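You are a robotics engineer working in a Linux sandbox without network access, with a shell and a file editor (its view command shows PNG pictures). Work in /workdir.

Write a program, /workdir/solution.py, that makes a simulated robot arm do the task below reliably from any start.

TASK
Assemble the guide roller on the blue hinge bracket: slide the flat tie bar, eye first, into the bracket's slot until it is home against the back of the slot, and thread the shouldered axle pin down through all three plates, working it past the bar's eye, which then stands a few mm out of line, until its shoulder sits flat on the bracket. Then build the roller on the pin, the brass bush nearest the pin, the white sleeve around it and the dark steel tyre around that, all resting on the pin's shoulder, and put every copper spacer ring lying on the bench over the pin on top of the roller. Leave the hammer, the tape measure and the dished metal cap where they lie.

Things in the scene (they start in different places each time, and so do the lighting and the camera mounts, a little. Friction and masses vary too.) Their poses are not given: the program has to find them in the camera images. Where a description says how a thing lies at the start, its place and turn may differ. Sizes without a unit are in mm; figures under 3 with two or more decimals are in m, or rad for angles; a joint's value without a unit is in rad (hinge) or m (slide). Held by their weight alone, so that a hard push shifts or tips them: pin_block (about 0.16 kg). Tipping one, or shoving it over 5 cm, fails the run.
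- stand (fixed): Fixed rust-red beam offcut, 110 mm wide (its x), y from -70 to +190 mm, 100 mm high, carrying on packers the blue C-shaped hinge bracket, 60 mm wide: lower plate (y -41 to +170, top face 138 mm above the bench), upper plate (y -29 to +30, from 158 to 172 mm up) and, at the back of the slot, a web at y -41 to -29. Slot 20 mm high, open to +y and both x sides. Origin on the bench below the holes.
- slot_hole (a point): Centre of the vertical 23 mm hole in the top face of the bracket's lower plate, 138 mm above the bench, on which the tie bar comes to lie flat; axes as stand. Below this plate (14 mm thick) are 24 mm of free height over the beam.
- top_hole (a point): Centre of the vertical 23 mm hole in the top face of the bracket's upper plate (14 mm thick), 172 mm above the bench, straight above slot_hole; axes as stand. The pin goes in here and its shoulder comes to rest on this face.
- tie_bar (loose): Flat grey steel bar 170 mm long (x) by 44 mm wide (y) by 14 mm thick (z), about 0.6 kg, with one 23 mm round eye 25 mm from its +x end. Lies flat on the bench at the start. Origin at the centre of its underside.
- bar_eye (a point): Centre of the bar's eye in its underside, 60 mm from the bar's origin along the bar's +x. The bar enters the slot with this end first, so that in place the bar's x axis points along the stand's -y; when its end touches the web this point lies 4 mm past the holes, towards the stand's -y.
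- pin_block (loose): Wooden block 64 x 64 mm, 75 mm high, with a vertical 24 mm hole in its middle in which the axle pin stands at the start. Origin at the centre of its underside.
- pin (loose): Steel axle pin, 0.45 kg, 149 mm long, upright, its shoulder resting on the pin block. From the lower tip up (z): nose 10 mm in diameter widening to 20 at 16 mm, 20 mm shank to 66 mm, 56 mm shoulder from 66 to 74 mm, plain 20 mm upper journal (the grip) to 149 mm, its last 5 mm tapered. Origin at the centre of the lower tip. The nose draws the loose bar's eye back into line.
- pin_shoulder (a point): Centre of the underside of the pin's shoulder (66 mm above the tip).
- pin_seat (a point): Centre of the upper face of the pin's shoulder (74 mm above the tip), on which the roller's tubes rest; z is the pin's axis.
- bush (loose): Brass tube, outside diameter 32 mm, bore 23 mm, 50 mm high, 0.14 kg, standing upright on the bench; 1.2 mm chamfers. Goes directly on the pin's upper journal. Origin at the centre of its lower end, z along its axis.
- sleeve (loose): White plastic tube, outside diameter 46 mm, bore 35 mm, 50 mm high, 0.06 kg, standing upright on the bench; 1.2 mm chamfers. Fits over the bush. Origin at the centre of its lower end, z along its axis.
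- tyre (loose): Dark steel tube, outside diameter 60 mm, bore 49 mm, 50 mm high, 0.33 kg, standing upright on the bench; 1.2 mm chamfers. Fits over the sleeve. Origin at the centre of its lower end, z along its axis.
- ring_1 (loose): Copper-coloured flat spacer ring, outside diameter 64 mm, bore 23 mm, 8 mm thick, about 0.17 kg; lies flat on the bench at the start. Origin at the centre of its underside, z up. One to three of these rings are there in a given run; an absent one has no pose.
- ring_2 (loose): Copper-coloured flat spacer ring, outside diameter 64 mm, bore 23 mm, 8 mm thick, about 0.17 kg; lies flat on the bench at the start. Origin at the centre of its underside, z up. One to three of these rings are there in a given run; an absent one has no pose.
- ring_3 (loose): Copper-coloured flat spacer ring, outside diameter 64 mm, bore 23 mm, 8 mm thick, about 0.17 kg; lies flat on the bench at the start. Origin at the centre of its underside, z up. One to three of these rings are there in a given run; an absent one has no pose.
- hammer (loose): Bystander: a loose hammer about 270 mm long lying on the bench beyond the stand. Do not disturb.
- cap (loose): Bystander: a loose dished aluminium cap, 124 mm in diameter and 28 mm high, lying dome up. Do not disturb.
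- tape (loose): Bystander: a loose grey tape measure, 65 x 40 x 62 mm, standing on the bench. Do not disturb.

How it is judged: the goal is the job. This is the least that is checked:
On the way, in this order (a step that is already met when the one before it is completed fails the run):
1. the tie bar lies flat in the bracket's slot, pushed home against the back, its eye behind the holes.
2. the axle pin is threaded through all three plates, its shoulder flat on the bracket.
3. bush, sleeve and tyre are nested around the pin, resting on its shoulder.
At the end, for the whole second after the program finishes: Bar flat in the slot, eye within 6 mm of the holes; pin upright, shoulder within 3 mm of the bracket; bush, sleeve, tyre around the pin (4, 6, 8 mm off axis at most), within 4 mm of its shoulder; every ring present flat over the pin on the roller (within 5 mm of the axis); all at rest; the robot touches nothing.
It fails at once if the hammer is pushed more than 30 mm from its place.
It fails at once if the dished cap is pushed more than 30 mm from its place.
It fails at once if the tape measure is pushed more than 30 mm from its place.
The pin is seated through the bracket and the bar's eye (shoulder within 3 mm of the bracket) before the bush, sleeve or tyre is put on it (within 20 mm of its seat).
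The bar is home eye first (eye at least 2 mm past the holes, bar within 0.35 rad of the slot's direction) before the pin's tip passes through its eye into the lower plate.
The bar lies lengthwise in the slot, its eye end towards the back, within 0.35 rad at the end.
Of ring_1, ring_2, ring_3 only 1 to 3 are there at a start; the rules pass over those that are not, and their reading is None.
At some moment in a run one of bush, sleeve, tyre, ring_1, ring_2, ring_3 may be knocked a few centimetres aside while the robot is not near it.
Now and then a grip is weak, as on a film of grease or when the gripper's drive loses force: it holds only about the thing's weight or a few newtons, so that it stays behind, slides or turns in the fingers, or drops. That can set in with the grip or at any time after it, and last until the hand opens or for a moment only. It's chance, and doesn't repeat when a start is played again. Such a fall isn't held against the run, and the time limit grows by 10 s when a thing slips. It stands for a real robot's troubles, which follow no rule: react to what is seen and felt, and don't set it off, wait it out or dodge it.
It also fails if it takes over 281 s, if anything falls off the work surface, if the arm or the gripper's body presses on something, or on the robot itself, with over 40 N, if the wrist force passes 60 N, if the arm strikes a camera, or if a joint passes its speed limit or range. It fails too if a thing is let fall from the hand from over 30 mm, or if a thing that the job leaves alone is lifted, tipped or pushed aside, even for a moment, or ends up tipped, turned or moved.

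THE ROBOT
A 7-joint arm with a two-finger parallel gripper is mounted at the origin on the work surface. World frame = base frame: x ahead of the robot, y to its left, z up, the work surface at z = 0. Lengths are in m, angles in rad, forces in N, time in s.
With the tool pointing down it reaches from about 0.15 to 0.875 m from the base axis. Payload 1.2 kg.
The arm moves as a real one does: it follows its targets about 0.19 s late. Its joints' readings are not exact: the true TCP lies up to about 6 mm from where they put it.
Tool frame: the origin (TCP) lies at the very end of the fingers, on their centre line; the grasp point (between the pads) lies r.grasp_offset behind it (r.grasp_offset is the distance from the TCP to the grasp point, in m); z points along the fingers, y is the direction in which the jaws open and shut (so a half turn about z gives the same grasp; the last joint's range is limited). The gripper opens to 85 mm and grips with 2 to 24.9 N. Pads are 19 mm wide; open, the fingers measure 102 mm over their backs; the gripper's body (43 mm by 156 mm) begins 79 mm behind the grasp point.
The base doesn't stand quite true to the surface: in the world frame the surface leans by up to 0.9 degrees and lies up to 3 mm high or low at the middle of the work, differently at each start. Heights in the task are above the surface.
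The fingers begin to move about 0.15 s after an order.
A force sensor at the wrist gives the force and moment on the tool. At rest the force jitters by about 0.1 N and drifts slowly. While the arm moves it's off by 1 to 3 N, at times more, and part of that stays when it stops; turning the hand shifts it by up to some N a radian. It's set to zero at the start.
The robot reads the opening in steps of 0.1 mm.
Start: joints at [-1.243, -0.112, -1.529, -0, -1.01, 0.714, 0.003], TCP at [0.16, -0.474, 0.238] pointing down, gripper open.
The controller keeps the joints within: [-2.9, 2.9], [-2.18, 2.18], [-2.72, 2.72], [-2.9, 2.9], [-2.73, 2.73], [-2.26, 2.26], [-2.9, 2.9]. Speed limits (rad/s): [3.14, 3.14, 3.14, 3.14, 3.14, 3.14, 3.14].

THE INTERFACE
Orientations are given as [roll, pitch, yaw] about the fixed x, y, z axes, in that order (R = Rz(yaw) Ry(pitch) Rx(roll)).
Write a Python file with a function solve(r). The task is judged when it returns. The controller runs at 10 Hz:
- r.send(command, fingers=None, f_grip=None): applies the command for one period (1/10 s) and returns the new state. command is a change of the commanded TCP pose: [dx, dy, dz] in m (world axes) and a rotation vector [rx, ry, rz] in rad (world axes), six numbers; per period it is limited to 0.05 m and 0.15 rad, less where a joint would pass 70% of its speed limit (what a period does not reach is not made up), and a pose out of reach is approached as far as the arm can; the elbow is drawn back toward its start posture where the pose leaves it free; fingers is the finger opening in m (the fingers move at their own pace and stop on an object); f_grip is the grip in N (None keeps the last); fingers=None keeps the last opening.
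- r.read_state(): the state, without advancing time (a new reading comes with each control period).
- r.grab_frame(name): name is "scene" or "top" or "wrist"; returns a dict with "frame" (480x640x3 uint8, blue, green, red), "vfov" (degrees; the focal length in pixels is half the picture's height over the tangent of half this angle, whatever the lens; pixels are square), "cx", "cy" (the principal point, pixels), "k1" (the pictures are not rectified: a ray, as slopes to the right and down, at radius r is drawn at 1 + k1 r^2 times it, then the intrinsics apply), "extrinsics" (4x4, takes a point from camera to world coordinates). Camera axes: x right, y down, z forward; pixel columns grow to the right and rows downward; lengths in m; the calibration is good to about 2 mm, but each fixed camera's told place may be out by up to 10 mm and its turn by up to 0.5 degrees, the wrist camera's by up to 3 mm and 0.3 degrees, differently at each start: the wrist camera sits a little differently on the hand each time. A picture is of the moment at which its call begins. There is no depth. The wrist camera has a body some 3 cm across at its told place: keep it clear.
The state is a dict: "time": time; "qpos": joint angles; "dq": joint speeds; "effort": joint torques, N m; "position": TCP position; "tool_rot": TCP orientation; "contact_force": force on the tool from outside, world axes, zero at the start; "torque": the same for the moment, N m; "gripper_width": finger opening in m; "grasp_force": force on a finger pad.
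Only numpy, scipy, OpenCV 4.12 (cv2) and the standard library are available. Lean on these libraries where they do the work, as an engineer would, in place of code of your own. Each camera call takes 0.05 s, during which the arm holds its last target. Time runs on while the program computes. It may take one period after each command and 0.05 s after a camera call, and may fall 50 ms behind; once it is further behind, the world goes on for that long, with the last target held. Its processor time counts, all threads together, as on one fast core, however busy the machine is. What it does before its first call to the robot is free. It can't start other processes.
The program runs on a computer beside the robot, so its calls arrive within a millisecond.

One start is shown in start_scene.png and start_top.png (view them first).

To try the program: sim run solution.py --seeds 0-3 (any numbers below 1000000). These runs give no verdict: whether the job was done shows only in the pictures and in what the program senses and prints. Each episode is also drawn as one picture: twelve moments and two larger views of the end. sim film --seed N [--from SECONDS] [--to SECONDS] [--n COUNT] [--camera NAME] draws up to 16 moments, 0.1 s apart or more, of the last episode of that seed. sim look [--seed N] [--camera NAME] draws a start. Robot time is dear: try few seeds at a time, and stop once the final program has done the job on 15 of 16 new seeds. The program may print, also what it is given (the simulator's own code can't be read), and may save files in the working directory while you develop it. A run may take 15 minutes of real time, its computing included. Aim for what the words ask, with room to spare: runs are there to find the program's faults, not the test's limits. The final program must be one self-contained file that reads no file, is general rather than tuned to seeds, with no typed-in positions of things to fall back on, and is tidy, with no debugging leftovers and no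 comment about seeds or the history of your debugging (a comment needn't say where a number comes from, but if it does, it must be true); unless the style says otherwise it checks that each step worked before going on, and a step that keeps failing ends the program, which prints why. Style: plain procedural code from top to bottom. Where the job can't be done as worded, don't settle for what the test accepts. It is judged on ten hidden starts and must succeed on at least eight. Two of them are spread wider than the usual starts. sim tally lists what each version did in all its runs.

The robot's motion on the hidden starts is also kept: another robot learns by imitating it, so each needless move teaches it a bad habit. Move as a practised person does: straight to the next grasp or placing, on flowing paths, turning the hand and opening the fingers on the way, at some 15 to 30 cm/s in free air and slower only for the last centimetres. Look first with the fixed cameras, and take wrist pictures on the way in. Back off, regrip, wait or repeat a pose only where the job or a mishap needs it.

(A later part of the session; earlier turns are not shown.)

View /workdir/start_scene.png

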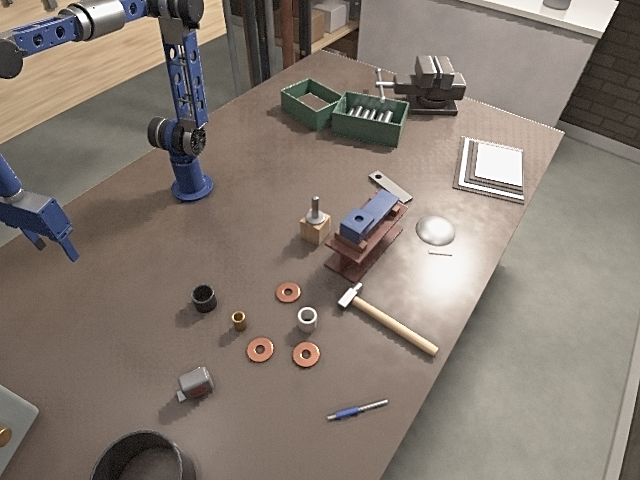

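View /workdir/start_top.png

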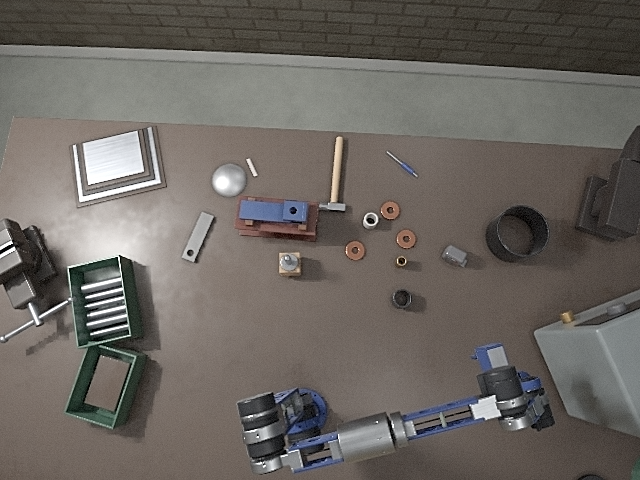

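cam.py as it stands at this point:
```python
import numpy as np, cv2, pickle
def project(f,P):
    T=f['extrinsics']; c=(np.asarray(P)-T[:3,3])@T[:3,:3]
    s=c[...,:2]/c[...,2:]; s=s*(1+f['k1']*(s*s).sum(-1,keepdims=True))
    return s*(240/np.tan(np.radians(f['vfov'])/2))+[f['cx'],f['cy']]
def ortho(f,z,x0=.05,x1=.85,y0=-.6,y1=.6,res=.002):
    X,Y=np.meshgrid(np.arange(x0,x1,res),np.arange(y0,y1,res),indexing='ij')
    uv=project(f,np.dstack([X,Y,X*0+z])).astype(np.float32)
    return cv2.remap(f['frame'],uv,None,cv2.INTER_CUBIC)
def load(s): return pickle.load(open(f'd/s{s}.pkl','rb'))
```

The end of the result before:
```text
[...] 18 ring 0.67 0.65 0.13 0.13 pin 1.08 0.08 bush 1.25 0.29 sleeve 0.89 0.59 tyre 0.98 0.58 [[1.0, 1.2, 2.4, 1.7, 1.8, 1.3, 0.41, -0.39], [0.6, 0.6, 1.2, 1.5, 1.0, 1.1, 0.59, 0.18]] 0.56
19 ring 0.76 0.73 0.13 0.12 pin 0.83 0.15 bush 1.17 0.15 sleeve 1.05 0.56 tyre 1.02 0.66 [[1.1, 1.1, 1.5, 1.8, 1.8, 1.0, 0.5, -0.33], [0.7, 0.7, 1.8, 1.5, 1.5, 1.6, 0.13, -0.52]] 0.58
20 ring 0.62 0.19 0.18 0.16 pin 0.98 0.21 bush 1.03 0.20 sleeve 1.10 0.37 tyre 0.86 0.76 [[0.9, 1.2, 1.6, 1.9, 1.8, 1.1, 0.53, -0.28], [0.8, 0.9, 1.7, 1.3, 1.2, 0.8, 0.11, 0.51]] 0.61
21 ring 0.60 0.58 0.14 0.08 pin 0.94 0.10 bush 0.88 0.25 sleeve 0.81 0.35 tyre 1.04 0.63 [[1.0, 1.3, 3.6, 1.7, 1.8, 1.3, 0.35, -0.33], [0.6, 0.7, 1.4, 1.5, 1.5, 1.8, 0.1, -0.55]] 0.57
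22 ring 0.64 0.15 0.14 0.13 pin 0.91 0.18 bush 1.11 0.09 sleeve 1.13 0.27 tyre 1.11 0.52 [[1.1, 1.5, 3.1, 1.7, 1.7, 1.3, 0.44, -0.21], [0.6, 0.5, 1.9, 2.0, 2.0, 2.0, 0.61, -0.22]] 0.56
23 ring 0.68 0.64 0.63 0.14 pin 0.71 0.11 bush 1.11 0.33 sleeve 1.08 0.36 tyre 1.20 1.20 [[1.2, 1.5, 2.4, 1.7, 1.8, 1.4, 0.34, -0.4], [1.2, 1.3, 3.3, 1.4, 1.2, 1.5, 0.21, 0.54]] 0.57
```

```bash
cd /workdir; (grep -v "^import\|^def load" cam.py | sed '1i import numpy as np, cv2, pickle'; sed '/^if __name__/,$d' coarse.py | grep -v "^from cam"; cat <<'E'
from scipy.spatial.transform import Rotation as Rot
def solve(r):
    f=r.grab_frame('top'); c=bench_contrast(f)
    P={k:peaks(scores(f,c,k),1)[0][1] for k in('ring','pin','bush','sleeve','tyre')}
    _,eye,by=bar(f,c)[0]; _,hole,sy=stand(f,c)[0]
    s=r.read_state(); cmd=np.r_[s['position'],s['tool_rot'][2]]
    log=[];shots=[]
    def go(p,yaw,tag,v=.2,hold=6,every=4):
        nonlocal cmd
        g=np.r_[p,yaw];d=g-cmd;n=int(max(np.linalg.norm(d[:3])/v,abs(d[3])/.9,.4)*10)+1;c0=cmd.copy()
        for i in range(1,n+hold+1):
            new=c0+d*(.5-.5*np.cos(np.pi*min(i/n,1)));e=new-cmd;cmd=new
            s=r.send([*e[:3],0,0,e[3]]);log.append((cmd.copy(),s))
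            if i%every==0 or i==n+hold: shots.append((tag,i==n+hold,s,r.grab_frame('wrist'),r.read_state()))
    Y=np.pi
    go([*P['bush'],.2],Y-.6,'bush');go([*P['bush'],.08],Y-.6,'bush')
    go([*P['sleeve'],.16],Y-.6,'sleeve');go([*P['sleeve'],.08],Y-.6,'sleeve')
    go([*P['tyre'],.14],Y,'tyre');go([*P['tyre'],.08],Y,'tyre')
    go([*P['ring'],.10],Y,'ring');go([*P['ring'],.24],Y,'ring')
    go([*P['pin'],.26],Y,'pin');go([*P['pin'],.18],Y,'pin');go([*P['pin'],.26],Y,'pin')
    go([*hole,.26],Y,'stand');go([*hole,.20],Y,'stand');go([*hole,.20],Y-1.5,'stand');go([*hole,.20],Y+1.5,'stand');go([*hole,.26],Y+1.5,'stand')
    b=eye-.06*np.array([np.cos(by),np.sin(by)])
    go([*b,.26],by+np.pi,'bar');go([*b,.06],by+np.pi,'bar')
    pickle.dump((P,eye,by,hole,sy,log,shots),open('/workdir/d/fly.pkl','wb'))
E
) > probe1.py; time sim run probe1.py --seeds 0
```

```text
seed 0: stopped at 36.48 s: the program stopped with an error, or used up its computing time (36.48 s, 0.68 s of it while the program computed)
  peaks (forces smoothed over 0.04 s; joint_speed as a share of its limit): {'wrist_N': 1.94, 'joint_speed': 0.43}
  printed:
    Traceback (most recent call last):
      File "/workdir/probe1.py", line 98, in solve
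        pickle.dump((P,eye,by,hole,sy,log,shots),open('/workdir/d/fly.pkl','wb'))
        ~~~~~~~~~~~^^^^^^^^^^^^^^^^^^^^^^^^^^^^^^^^^^^^^^^^^^^^^^^^^^^^^^^^^^^^^^
    OSError: [Errno 27] File too large
seed 0 drawn, picture: /workdir/pics/film_27_0.png
1 run

real	0m57.439s
user	0m0.023s
sys	0m0.011s
```

```bash
cd /workdir; ls -la d/fly.pkl; cat > salv.py <<'E'
import pickle
u=pickle._Unpickler(open('d/fly.pkl','rb'))
try: u.load()
except Exception as e: print(repr(e))
for m in u.metastack: print(len(m),[type(x).__name__ for x in m[:8]])
top=u.metastack[1]; shots=u.metastack[2]
pickle.dump((*top[:6],[s for s in shots if isinstance(s,tuple)]),open('d/fly2.pkl','wb'))
print([(s[0],s[1]) for s in shots if isinstance(s,tuple)])
E
python3 salv.py
```

View /workdir/pics/film_27_0.png

```text
-rw-r--r-- 1 agent agent 67108864 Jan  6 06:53 d/fly.pkl
EOFError()
0 []
7 ['dict', 'ndarray', 'float64', 'ndarray', 'float64', 'list', 'list']
72 ['tuple', 'tuple', 'tuple', 'tuple', 'tuple', 'tuple', 'tuple', 'tuple']
4 ['str', 'bool', 'dict', 'dict']
2 ['str', 'ndarray']
[('bush', False), ('bush', False), ('bush', False), ('bush', False), ('bush', True), ('bush', False), ('bush', False), ('bush', False), ('bush', True), ('sleeve', False), ('sleeve', False), ('sleeve', False), ('sleeve', False), ('sleeve', False), ('sleeve', True), ('sleeve', False), ('sleeve', False), ('sleeve', True), ('tyre', False), ('tyre', False), ('tyre', False), ('tyre', True), ('tyre', False), ('tyre', False), ('tyre', True), ('ring', False), ('ring', False), ('ring', False), ('ring', False), ('ring', False), ('ring', True), ('ring', False), ('ring', False), ('ring', False), ('ring', True), ('pin', False), ('pin', False), ('pin', False), ('pin', False), ('pin', False), ('pin', True), ('pin', False), ('pin', False), ('pin', True), ('pin', False), ('pin', False), ('pin', True), ('stand', False), ('stand', False), ('stand', False), ('stand', False), ('stand', True), ('stand', False), ('stand', False), ('stand',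 True), ('stand', False), ('stand', False), ('stand', False), ('stand', False), ('stand', False), ('stand', True), ('stand', False), ('stand', False), ('stand', False), ('stand', False), ('stand', False), ('stand', False), ('stand', False), ('stand', False), ('stand', False), ('stand', True), ('stand', False)]
```

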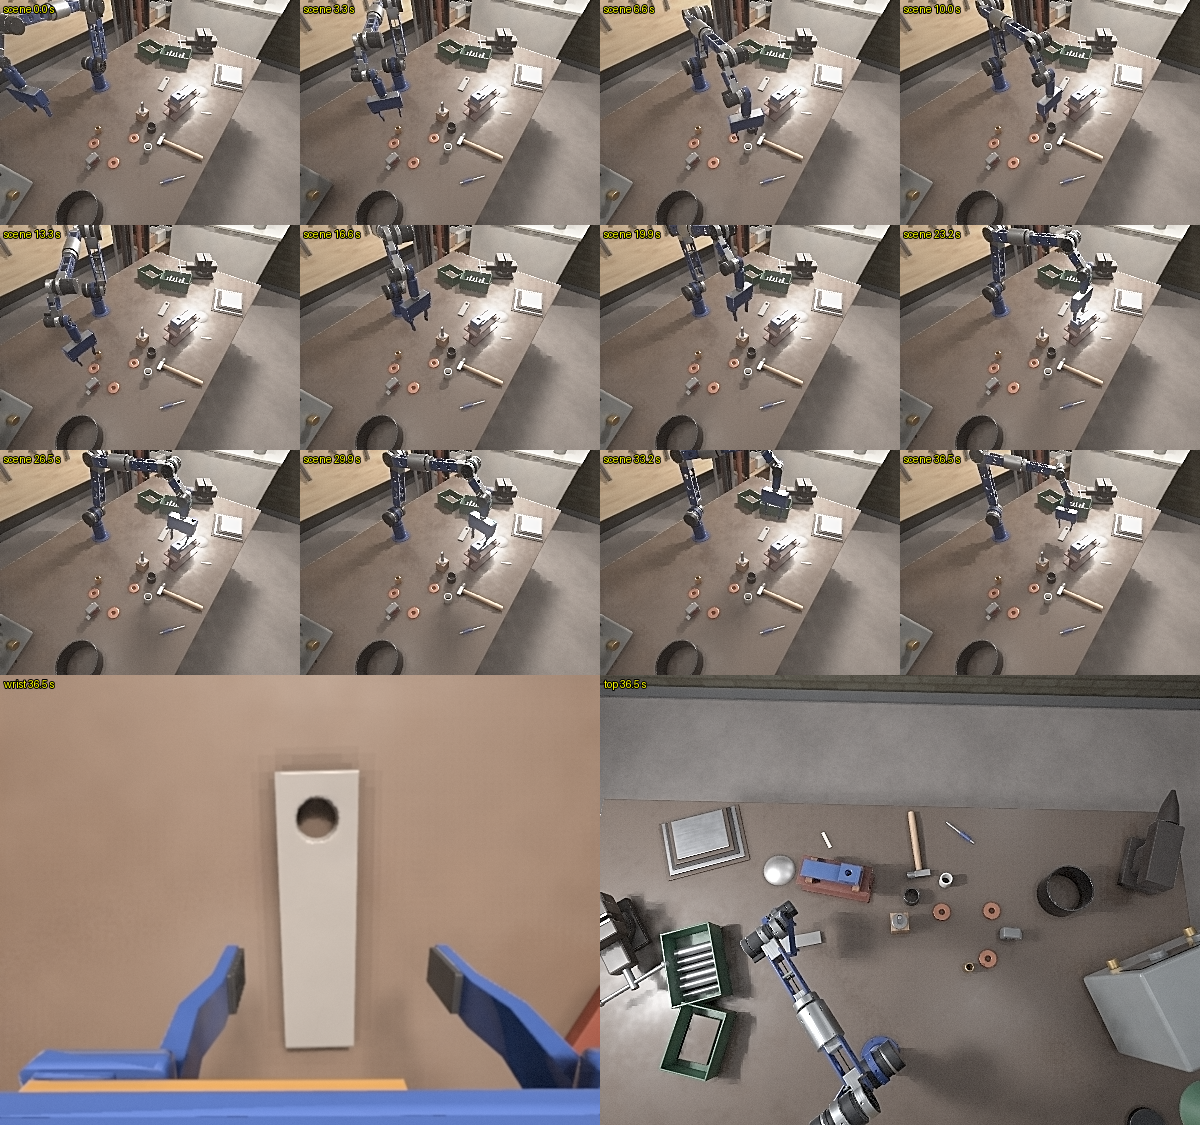

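```bash
cd /workdir; rm d/fly.pkl; cat > a1.py <<'E'
from cam import *
from scipy.spatial.transform import Rotation as Rot
np.set_printoptions(precision=4,suppress=True,linewidth=200)
P,eye,by,hole,sy,log,shots=pickle.load(open('d/fly2.pkl','rb'))
I=[s[3]['frame'] for s in shots if s[1]]
I=[I[i] for i in (1,3,4,5,6,8,9,11,12,13,14)]+[shots[47][3]['frame']]
cv2.imwrite('m.png',np.vstack([np.hstack(I[i*3:i*3+3]) for i in range(4)]))
for i,(c,s) in enumerate(log):
    if i<40 or i%6==0: print('%.2f'%s['time'],c,((s['position']-c[:3])*1000).round(1),(np.array([(s['tool_rot'][0])%(2*np.pi)-np.pi,s['tool_rot'][1],(s['tool_rot'][2]-c[3]+np.pi)%(2*np.pi)-np.pi])),s['qpos'].round(2),s['contact_force'].round(1))
for t,e,s,f,s2 in shots[:12]:
    T=np.eye(4);T[:3,:3]=Rot.from_euler('xyz',s['tool_rot']).as_matrix();T[:3,3]=s['position']
    X=np.linalg.inv(T)@f['extrinsics'];print(s['time'],s2['time'],X[:3,3],Rot.from_matrix(X[:3,:3]).as_rotvec())
E
python3 a1.py
```

View /workdir/m.png

```text
0.83 [ 0.1627 -0.4677  0.2332  1.9091] [-2.6 -2.8  0.6] [ 0.     -0.0114 -0.011 ] [-1.24 -0.11 -1.53  0.   -1.02  0.71  0.  ] [-0.1 -0.2 -0.1]
0.93 [ 0.1704 -0.4595  0.2315  1.9413] [-10.2 -11.    2.8] [ 0.0001 -0.0101 -0.0404] [-1.24 -0.11 -1.53 -0.   -1.02  0.71  0.  ] [-0.1 -0.3 -0.6]
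1.03 [ 0.1827 -0.4463  0.2288  1.9924] [-22.2 -22.4   6.4] [ 0.0068 -0.0049 -0.0814] [-1.23 -0.12 -1.54 -0.01 -1.02  0.71 -0.  ] [-2.  -0.4  0.2]
1.13 [ 0.1988 -0.4292  0.2253  2.059 ] [-26.  -29.7   9.1] [-0.0003 -0.0019 -0.1082] [-1.21 -0.13 -1.56  0.   -1.02  0.7  -0.02] [-0.2  0.3 -0.3]
1.28 [ 0.2175 -0.4092  0.2213  2.1366] [-24.3 -28.   10. ] [-0.0015 -0.0063 -0.1054] [-1.15 -0.16 -1.59  0.   -1.03  0.7  -0.04] [-1.1  0.3 -0.1]
1.38 [ 0.2375 -0.3878  0.2169  2.2199] [-30.1 -37.   11.6] [-0.0014  0.0003 -0.1337] [-1.11 -0.18 -1.61  0.   -1.03  0.68 -0.06] [ 0.5  0.5 -0.5]
1.48 [ 0.2576 -0.3664  0.2125  2.3032] [-37.2 -41.7  12.3] [ 0.004  -0.0022 -0.151 ] [-1.07 -0.2  -1.63 -0.   -1.04  0.67 -0.08] [-0.6  0.1  0.2]
1.58 [ 0.2763 -0.3464  0.2084  2.3807] [-34.  -39.3  12.3] [-0.0015 -0.0032 -0.1464] [-1.01 -0.22 -1.65  0.   -1.05  0.67 -0.1 ] [-1.   0.2 -0. ]
1.73 [ 0.2923 -0.3292  0.2049  2.4474] [-23.4 -26.9  10.2] [-0.0031 -0.0054 -0.0975] [-0.92 -0.24 -1.68  0.   -1.05  0.66 -0.13] [-0.5  0.6 -0.3]
1.83 [ 0.3046 -0.3161  0.2023  2.4985] [-22.8 -26.8  10. ] [-0.0027 -0.0031 -0.1004] [-0.88 -0.25 -1.69  0.   -1.05  0.65 -0.14] [-0.7  0.2 -0.2]
1.93 [ 0.3124 -0.3078  0.2006  2.5306] [-17.5 -20.7   8.8] [-0.0028 -0.0033 -0.0771] [-0.84 -0.25 -1.7   0.   -1.05  0.64 -0.15] [-0.   0.1  0.1]
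2.03 [ 0.315  -0.305   0.2     2.5416] [ -9.2 -11.4   7. ] [-0.0033 -0.0037 -0.0368] [-0.8  -0.26 -1.71  0.   -1.05  0.64 -0.16] [-0.1  0.4 -0.2]
2.18 [ 0.315  -0.305   0.2     2.5416] [-1.8 -3.3  5.2] [-0.0023 -0.003  -0.0049] [-0.78 -0.26 -1.71  0.   -1.05  0.64 -0.17] [-0.7  0.4 -0.3]
2.28 [ 0.315  -0.305   0.2     2.5416] [-0.8 -2.5  4.8] [-0.0011 -0.0024 -0.0009] [-0.77 -0.26 -1.71  0.   -1.05  0.63 -0.17] [-0.9  0.2 -0.2]
2.38 [ 0.315  -0.305   0.2     2.5416] [-0.8 -2.7  4.7] [-0.0005 -0.0019 -0.0007] [-0.77 -0.26 -1.71  0.   -1.05  0.63 -0.17] [-1.   0.  -0.4]
2.48 [ 0.315  -0.305   0.2     2.5416] [-0.6 -2.9  4.7] [-0.0003 -0.0011 -0.0007] [-0.77 -0.26 -1.71  0.   -1.05  0.63 -0.17] [-0.9  0.  -0.3]
2.63 [ 0.315  -0.305   0.2     2.5416] [-0.5 -3.   4.7] [-0.0001 -0.0006 -0.0014] [-0.77 -0.26 -1.71  0.   -1.05  0.63 -0.17] [-0.8  0.1 -0.2]
2.73 [ 0.315  -0.305   0.2     2.5416] [-0.4 -3.1  4.7] [-0.0001 -0.0003 -0.0017] [-0.77 -0.26 -1.71  0.   -1.05  0.63 -0.17] [-0.8  0.1 -0.4]
2.88 [ 0.315  -0.305   0.1941  2.5416] [-0.3 -3.2 10.5] [ 0.      0.0001 -0.0019] [-0.77 -0.26 -1.72  0.   -1.05  0.63 -0.17] [-0.7 -0.  -0.1]
2.98 [ 0.315  -0.305   0.1774  2.5416] [-0.1 -3.4 24.5] [ 0.0003  0.0014 -0.002 ] [-0.77 -0.26 -1.72 -0.   -1.05  0.63 -0.17] [-0.7  0.   0.4]
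3.08 [ 0.315  -0.305   0.1534  2.5416] [ 0.2 -3.7 39.6] [ 0.0007  0.0039 -0.0021] [-0.77 -0.26 -1.74 -0.   -1.04  0.61 -0.17] [-0.2  0.5  0.7]
3.18 [ 0.315  -0.305   0.1266  2.5416] [ 0.3 -3.8 48.9] [ 0.0008  0.0045 -0.0021] [-0.77 -0.26 -1.77 -0.   -1.03  0.59 -0.17] [-0.7 -0.4 -0. ]
3.33 [ 0.315  -0.305   0.1026  2.5416] [-0.2 -3.3 40.6] [ 0.0003  0.0017 -0.0021] [-0.77 -0.24 -1.82  0.   -1.01  0.55 -0.17] [-0.4 -0.2 -0.6]
3.43 [ 0.315  -0.305   0.0859  2.5416] [ 0.4 -4.  38.8] [ 0.0007  0.0039 -0.0022] [-0.77 -0.23 -1.85  0.   -1.    0.52 -0.17] [-0.8  0.1  0.3]
3.53 [ 0.315  -0.305   0.08    2.5416] [ 0.5 -4.1 25.8] [ 0.0007  0.0044 -0.0023] [-0.77 -0.22 -1.88  0.   -0.98  0.5  -0.17] [-0.1  0.2 -1.4]
3.63 [ 0.315  -0.305   0.08    2.5416] [-0.7 -3.  12.8] [-0.0002 -0.001  -0.0025] [-0.77 -0.21 -1.9   0.   -0.97  0.48 -0.17] [-0.9 -0.2 -1.4]
3.78 [ 0.315  -0.305   0.08    2.5416] [-0.6 -3.2  6.3] [-0.0001 -0.0006 -0.0026] [-0.77 -0.21 -1.91 -0.   -0.97  0.48 -0.17] [-0.6 -0.2 -0.2]
3.88 [ 0.315  -0.305   0.08    2.5416] [-0.3 -3.4  5.5] [ 0.0001  0.0004 -0.0026] [-0.77 -0.21 -1.91  0.   -0.96  0.48 -0.17] [-0.6 -0.1 -0.2]
3.98 [ 0.315  -0.305   0.08    2.5416] [-0.4 -3.4  5.3] [ 0.0001  0.0003 -0.0026] [-0.77 -0.21 -1.91 -0.   -0.96  0.47 -0.17] [-0.7  0.  -0. ]
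4.08 [ 0.315  -0.305   0.08    2.5416] [-0.4 -3.4  5.1] [ 0.0001  0.0003 -0.0026] [-0.77 -0.21 -1.91  0.   -0.96  0.47 -0.17] [-0.8  0.1 -0.1]
4.23 [ 0.315  -0.305   0.08    2.5416] [-0.4 -3.4  4.9] [ 0.      0.0002 -0.0026] [-0.77 -0.21 -1.91 -0.   -0.96  0.47 -0.17] [-0.6  0.1 -0.1]
4.38 [ 0.3175 -0.3044  0.0806  2.5416] [-2.9 -3.9  4.1] [ 0.     -0.     -0.0029] [-0.77 -0.21 -1.91 -0.   -0.96  0.47 -0.17] [-0.7  0.1 -0.2]
4.48 [ 0.3248 -0.3026  0.0824  2.5416] [-10.   -5.6   1.7] [-0.0001 -0.001  -0.0049] [-0.77 -0.2  -1.91 -0.   -0.96  0.47 -0.17] [-0.7  0.2 -0. ]
4.58 [ 0.3368 -0.2996  0.0854  2.5416] [-21.2  -7.7  -2.1] [-0.0006 -0.0066 -0.0108] [-0.77 -0.2  -1.91 -0.   -0.96  0.48 -0.16] [-1.   0.3 -0.4]
4.68 [ 0.353  -0.2956  0.0894  2.5416] [-28.5 -10.8  -3.5] [ 0.0023 -0.0047 -0.0126] [-0.75 -0.19 -1.89 -0.   -0.96  0.48 -0.14] [-1.5 -1.4  0.1]
4.83 [ 0.373  -0.2907  0.0943  2.5416] [-25.3  -9.7  -2.7] [ 0.      0.0038 -0.0047] [-0.71 -0.16 -1.86  0.   -0.95  0.49 -0.1 ] [-0.5 -0.4 -0.6]
4.93 [ 0.3963 -0.285   0.1     2.5416] [-36.6 -10.5  -4.6] [-0.0009 -0.0043 -0.0002] [-0.69 -0.14 -1.84  0.   -0.95  0.51 -0.08] [-1.5  0.9 -0.1]
5.03 [ 0.4219 -0.2787  0.1063  2.5416] [-44.8 -15.9  -5.9] [ 0.0037 -0.0023 -0.004 ] [-0.66 -0.12 -1.8  -0.   -0.94  0.52 -0.05] [-0.9 -0.9 -0.5]
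5.13 [ 0.4493 -0.2719  0.1131  2.5416] [-48.  -15.7  -6.9] [-0.0001 -0.0022 -0.0057] [-0.62 -0.08 -1.76  0.   -0.93  0.54 -0.01] [-2.2 -0.9 -1.3]
5.28 [ 0.4775 -0.265   0.12    2.5416] [-37.4 -12.2  -5. ] [-0.0024  0.0059 -0.0001] [-0.56 -0.03 -1.69  0.   -0.91  0.56  0.04] [ 1.8  1.1 -0.4]
5.58 [ 0.5588 -0.245   0.14    2.5416] [-48.4 -15.5  -7. ] [ 0.     -0.0021 -0.0055] [-0.47  0.1  -1.53  0.   -0.88  0.63  0.14] [-1.5 -0.7  0.2]
6.28 [ 0.64   -0.225   0.16    2.5416] [-8.2 -2.7  2. ] [-0.0007 -0.0009 -0.0009] [-0.34  0.33 -1.22  0.   -0.81  0.77  0.26] [-1.1  0.2 -0.2]
6.93 [ 0.64   -0.225   0.16    2.5416] [-0.4 -3.1  4.7] [-0.0001  0.0001 -0.0027] [-0.34  0.35 -1.2   0.   -0.81  0.78  0.26] [-0.8  0.3 -0.1]
7.63 [ 0.64   -0.225   0.08    2.5416] [-1.  -2.9 11. ] [ 0.0009 -0.0031 -0.0025] [-0.34  0.39 -1.29 -0.   -0.77  0.69  0.26] [-0.7  0.2 -0.6]
8.33 [ 0.6372 -0.2202  0.0823  2.5644] [ 2.7 -8.2  2.6] [-0.0003  0.0013 -0.0247] [-0.34  0.39 -1.3  -0.   -0.77  0.68  0.26] [-0.4 -0.4  0.4]
8.98 [ 0.5703 -0.1048  0.1377  3.1188] [ 15.2 -35.6 -11.5] [-0.0001 -0.0076 -0.1487] [-0.23  0.18 -1.46 -0.   -0.86  0.65 -0.06] [-1.8 -0.6  0.6]
9.68 [ 0.5675 -0.1     0.14    3.1416] [-0.6 -3.6  4.3] [-0.0001 -0.0009 -0.0019] [-0.18  0.1  -1.51 -0.   -0.89  0.64 -0.18] [-0.9 -0.6 -0.3]
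10.38 [ 0.5675 -0.1     0.08    3.1416] [-1.5 -3.1 17.5] [-0.0004 -0.0022 -0.0025] [-0.18  0.13 -1.57 -0.   -0.86  0.58 -0.18] [-1.3 -0.2 -0.9]
11.03 [ 0.5675 -0.1     0.08    3.1416] [-0.2 -3.3  4.9] [ 0.0002  0.0007 -0.0025] [-0.18  0.14 -1.58 -0.   -0.85  0.57 -0.17] [-0.9 -0.3  0.1]
11.73 [ 0.5131 -0.1706  0.085   3.1416] [23.7 27.9  2.1] [-0.0006 -0.0001 -0.0042] [-0.26  0.09 -1.63  0.   -0.87  0.55 -0.25] [-0.1 -0.1  0. ]
12.38 [ 0.4044 -0.3119  0.095   3.1416] [31.6 36.8  2.1] [ 0.0001  0.0004 -0.0072] [-0.56 -0.02 -1.72  0.   -0.91  0.53 -0.55] [-1.4  0.  -0.6]
13.08 [ 0.35   -0.3825  0.1     3.1416] [2.9 4.9 3.6] [-0.0024 -0.001  -0.0083] [-0.82 -0.02 -1.71  0.   -0.91  0.54 -0.81] [-0.3  0.1  0.3]
13.73 [ 0.35   -0.3825  0.1     3.1416] [ 1.  -1.8  4.7] [-0.0003  0.      0.0014] [-0.83 -0.01 -1.7   0.   -0.91  0.55 -0.83] [-0.8 -0.3 -0.2]
14.43 [ 0.35   -0.3825  0.2331  3.1416] [  0.5  -4.7 -34.5] [ 0.0012  0.001  -0.0028] [-0.83 -0.05 -1.55 -0.   -0.97  0.67 -0.83] [-1.  -0.1 -1.1]
15.08 [ 0.35   -0.3825  0.24    3.1416] [-0.8 -3.2  4.1] [-0.0011 -0.0011 -0.0028] [-0.83 -0.06 -1.47 -0.   -0.99  0.74 -0.83] [-1.1 -0.2 -0.1]
15.83 [ 0.3719 -0.324   0.2436  3.1416] [ -8.9 -28.    4.6] [-0.0013  0.0002 -0.0007] [-0.77 -0.1  -1.5   0.   -1.01  0.73 -0.77] [-1.2 -0.1 -0.1]
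16.48 [ 0.4322 -0.1627  0.2534  3.1416] [-18.2 -53.2   2.6] [-0.0003  0.0017 -0.0063] [-0.48 -0.19 -1.56  0.   -1.05  0.72 -0.47] [-0.1  0.9 -0.6]
17.18 [ 0.4716 -0.0575  0.2598  3.1416] [ -6.8 -14.1   2.8] [-0.0018  0.0006  0.0037] [-0.15 -0.19 -1.54  0.   -1.05  0.73 -0.15] [-1.1  0.3 -0.3]
17.83 [ 0.4725 -0.055   0.26    3.1416] [-0.5 -3.6  4.6] [ 0.      0.0001 -0.0033] [-0.12 -0.17 -1.53 -0.   -1.05  0.74 -0.12] [-1.4 -0.5 -0.6]
18.53 [ 0.4725 -0.055   0.18    3.1416] [-0.5 -3.3 23.3] [-0.0002 -0.0018 -0.0026] [-0.12 -0.17 -1.64 -0.   -1.02  0.65 -0.12] [-1.2 -0.2 -0.1]
19.18 [ 0.4725 -0.055   0.18    3.1416] [-0.3 -3.3  5. ] [ 0.0001  0.0007 -0.0026] [-0.12 -0.17 -1.68 -0.   -1.    0.62 -0.12] [-0.9 -0.5  0. ]
19.88 [ 0.4725 -0.055   0.26    3.1416] [ 0.2 -3.4 -4.7] [-0.     -0.001  -0.0026] [-0.12 -0.17 -1.55 -0.   -1.04  0.72 -0.12] [-1.4 -0.4 -0.1]
20.58 [ 0.475  -0.0521  0.26    3.1416] [-3.  -6.2  4.6] [ 0.0001 -0.0002 -0.0026] [-0.12 -0.17 -1.53 -0.   -1.05  0.74 -0.12] [-0.7 -0.3 -0.3]
21.23 [0.5653 0.0536 0.26   3.1416] [-33.8 -45.3   5.3] [ 0.0044 -0.0021 -0.0011] [ 0.02 -0.03 -1.41 -0.   -0.99  0.78  0.02] [-0.2 -1.7 -0.3]
21.93 [0.62   0.1175 0.26   3.1416] [-2.9 -3.   4.2] [-0.0012  0.0003  0.002 ] [ 0.19  0.21 -1.17  0.   -0.9   0.86  0.18] [-0.7  0.1  0.5]
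22.63 [0.62   0.1175 0.2543 3.1416] [-0.4 -3.2 10.6] [-0.0001  0.0004 -0.0025] [ 0.18  0.21 -1.17  0.   -0.89  0.87  0.19] [-1.  -0.2 -0.3]
23.28 [0.62   0.1175 0.2    3.1416] [-0.6 -3.4  6.4] [ 0.0001 -0.0007 -0.0026] [ 0.18  0.22 -1.27  0.   -0.87  0.78  0.19] [-1.2 -0.3 -0.3]
23.98 [0.62   0.1175 0.2    3.0909] [-0.3 -3.3  4.9] [-0.0001  0.0006  0.041 ] [ 0.18  0.22 -1.27 -0.   -0.87  0.78  0.19] [-0.9 -0.3 -0.1]
24.63 [0.62   0.1175 0.2    2.4608] [-0.3 -3.3  4.7] [-0.0002  0.0003  0.2352] [ 0.18  0.22 -1.27  0.   -0.87  0.78  0.63] [-0.9  0.3 -0.1]
25.33 [0.62   0.1175 0.2    1.7539] [-0.2 -3.3  4.7] [-0.0004  0.0001  0.1522] [ 0.18  0.22 -1.27 -0.   -0.87  0.78  1.42] [-0.5  0.  -0.2]
25.98 [0.62   0.1175 0.2    1.6416] [-0.3 -3.3  4.6] [-0.0002 -0.     -0.0017] [ 0.18  0.22 -1.27 -0.   -0.87  0.78  1.69] [0.1 0.1 0.3]
26.68 [0.62   0.1175 0.2    1.6989] [-0.5 -3.3  4.6] [ 0.0001  0.     -0.0449] [ 0.18  0.22 -1.27 -0.   -0.87  0.78  1.67] [-0.1  0.2 -0. ]
27.38 [0.62   0.1175 0.2    2.131 ] [-0.5 -3.3  4.6] [ 0.0002 -0.0001 -0.1319] [ 0.18  0.22 -1.27  0.   -0.87  0.78  1.33] [-0.1  0.2 -0.3]
28.03 [0.62   0.1175 0.2    2.866 ] [-0.5 -3.4  4.6] [ 0.0001 -0.0001 -0.2356] [ 0.18  0.22 -1.27 -0.   -0.87  0.78  0.7 ] [-0.5  0.2  0.4]
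28.73 [0.62   0.1175 0.2    3.6835] [-0.6 -3.4  4.6] [-0.0001 -0.0003 -0.1954] [ 0.18  0.22 -1.27  0.   -0.87  0.78 -0.16] [-1.4 -0.3 -0.2]
29.38 [0.62   0.1175 0.2    4.3386] [-0.5 -3.3  4.6] [-0.0001 -0.0001 -0.1676] [ 0.18  0.22 -1.27  0.   -0.87  0.78 -0.84] [-1.1 -1.3 -0.1]
30.08 [0.62   0.1175 0.2    4.6352] [-0.5 -3.4  4.6] [-0.0002 -0.0001 -0.034 ] [ 0.18  0.22 -1.27 -0.   -0.87  0.78 -1.27] [-0.5 -1.5 -0. ]
30.73 [0.62   0.1175 0.2    4.6416] [-0.6 -3.4  4.4] [-0.0005 -0.0001 -0.0021] [ 0.18  0.22 -1.27  0.   -0.87  0.78 -1.31] [-0.4 -1.4  0. ]
31.43 [0.62   0.1175 0.26   4.6416] [ 1.1 -3.1 -9.3] [ 0.0022  0.0004 -0.0026] [ 0.18  0.21 -1.19 -0.   -0.89  0.84 -1.31] [-0.8 -1.9  0.9]
32.08 [0.62   0.1175 0.26   4.6416] [-0.7 -3.5  4.4] [-0.001  -0.0004 -0.0027] [ 0.18  0.21 -1.17 -0.   -0.89  0.87 -1.31] [-0.5 -1.3 -0.1]
32.78 [0.5448 0.1879 0.26   4.7384] [ 32.8 -30.7   5.5] [ 0.0042  0.0023 -0.0421] [ 0.27  0.13 -1.25  0.   -0.92  0.83 -1.29] [ 0.3 -1.3  0.6]
33.43 [0.4232 0.3018 0.26   4.8951] [ 29.  -28.5   5.8] [ 0.0014  0.0024 -0.0398] [ 0.55 -0.04 -1.42  0.   -0.99  0.77 -1.17] [-1.4 -0.3  0.8]
34.13 [0.4025 0.3213 0.26   4.9218] [-0.2 -3.8  4.7] [-0.0004 -0.0003 -0.003 ] [ 0.67 -0.08 -1.45 -0.   -1.01  0.76 -1.11] [-0.5 -1.6 -0.2]
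34.83 [0.4025 0.3213 0.2255 4.9218] [-0.2 -3.2 30.4] [ 0.0013  0.0005 -0.0026] [ 0.67 -0.08 -1.47 -0.   -1.    0.75 -1.11] [-0.4 -0.9  0.8]
35.53 [0.4025 0.3213 0.0759 4.9218] [-0.6 -3.4 35.7] [ 0.0009  0.0003 -0.0025] [ 0.67 -0.04 -1.71 -0.   -0.92  0.55 -1.11] [-0.6 -1.9 -0.1]
36.18 [0.4025 0.3213 0.06   4.9218] [ 0.5 -2.6  5.2] [ 0.0034  0.0015 -0.0025] [ 0.67 -0.   -1.77 -0.   -0.88  0.49 -1.11] [-0.2 -1.5  0.2]
1.1333 1.1833 [-0.0683  0.0162 -0.1528] [-0.2034  0.2023 -1.5628]
1.5833 1.6333 [-0.0683  0.0162 -0.1528] [-0.2034  0.2024 -1.5628]
2.0333 2.0833 [-0.0683  0.0162 -0.1528] [-0.2034  0.2023 -1.5628]
2.4833 2.5333 [-0.0683  0.0162 -0.1528] [-0.2035  0.2023 -1.5628]
2.7333 2.7833 [-0.0683  0.0162 -0.1528] [-0.2034  0.2024 -1.5628]
3.1833 3.2333 [-0.0683  0.0162 -0.1528] [-0.2034  0.2023 -1.5628]
3.6333 3.6833 [-0.0683  0.0162 -0.1528] [-0.2034  0.2023 -1.5628]
4.0833 4.1333 [-0.0683  0.0162 -0.1528] [-0.2034  0.2024 -1.5628]
4.2333 4.2833 [-0.0683  0.0162 -0.1528] [-0.2034  0.2023 -1.5628]
4.6833 4.7333 [-0.0683  0.0162 -0.1528] [-0.2034  0.2024 -1.5627]
5.1333 5.1833 [-0.0683  0.0162 -0.1528] [-0.2034  0.2024 -1.5628]
5.5833 5.6333 [-0.0683  0.0162 -0.1528] [-0.2034  0.2023 -1.5628]
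```

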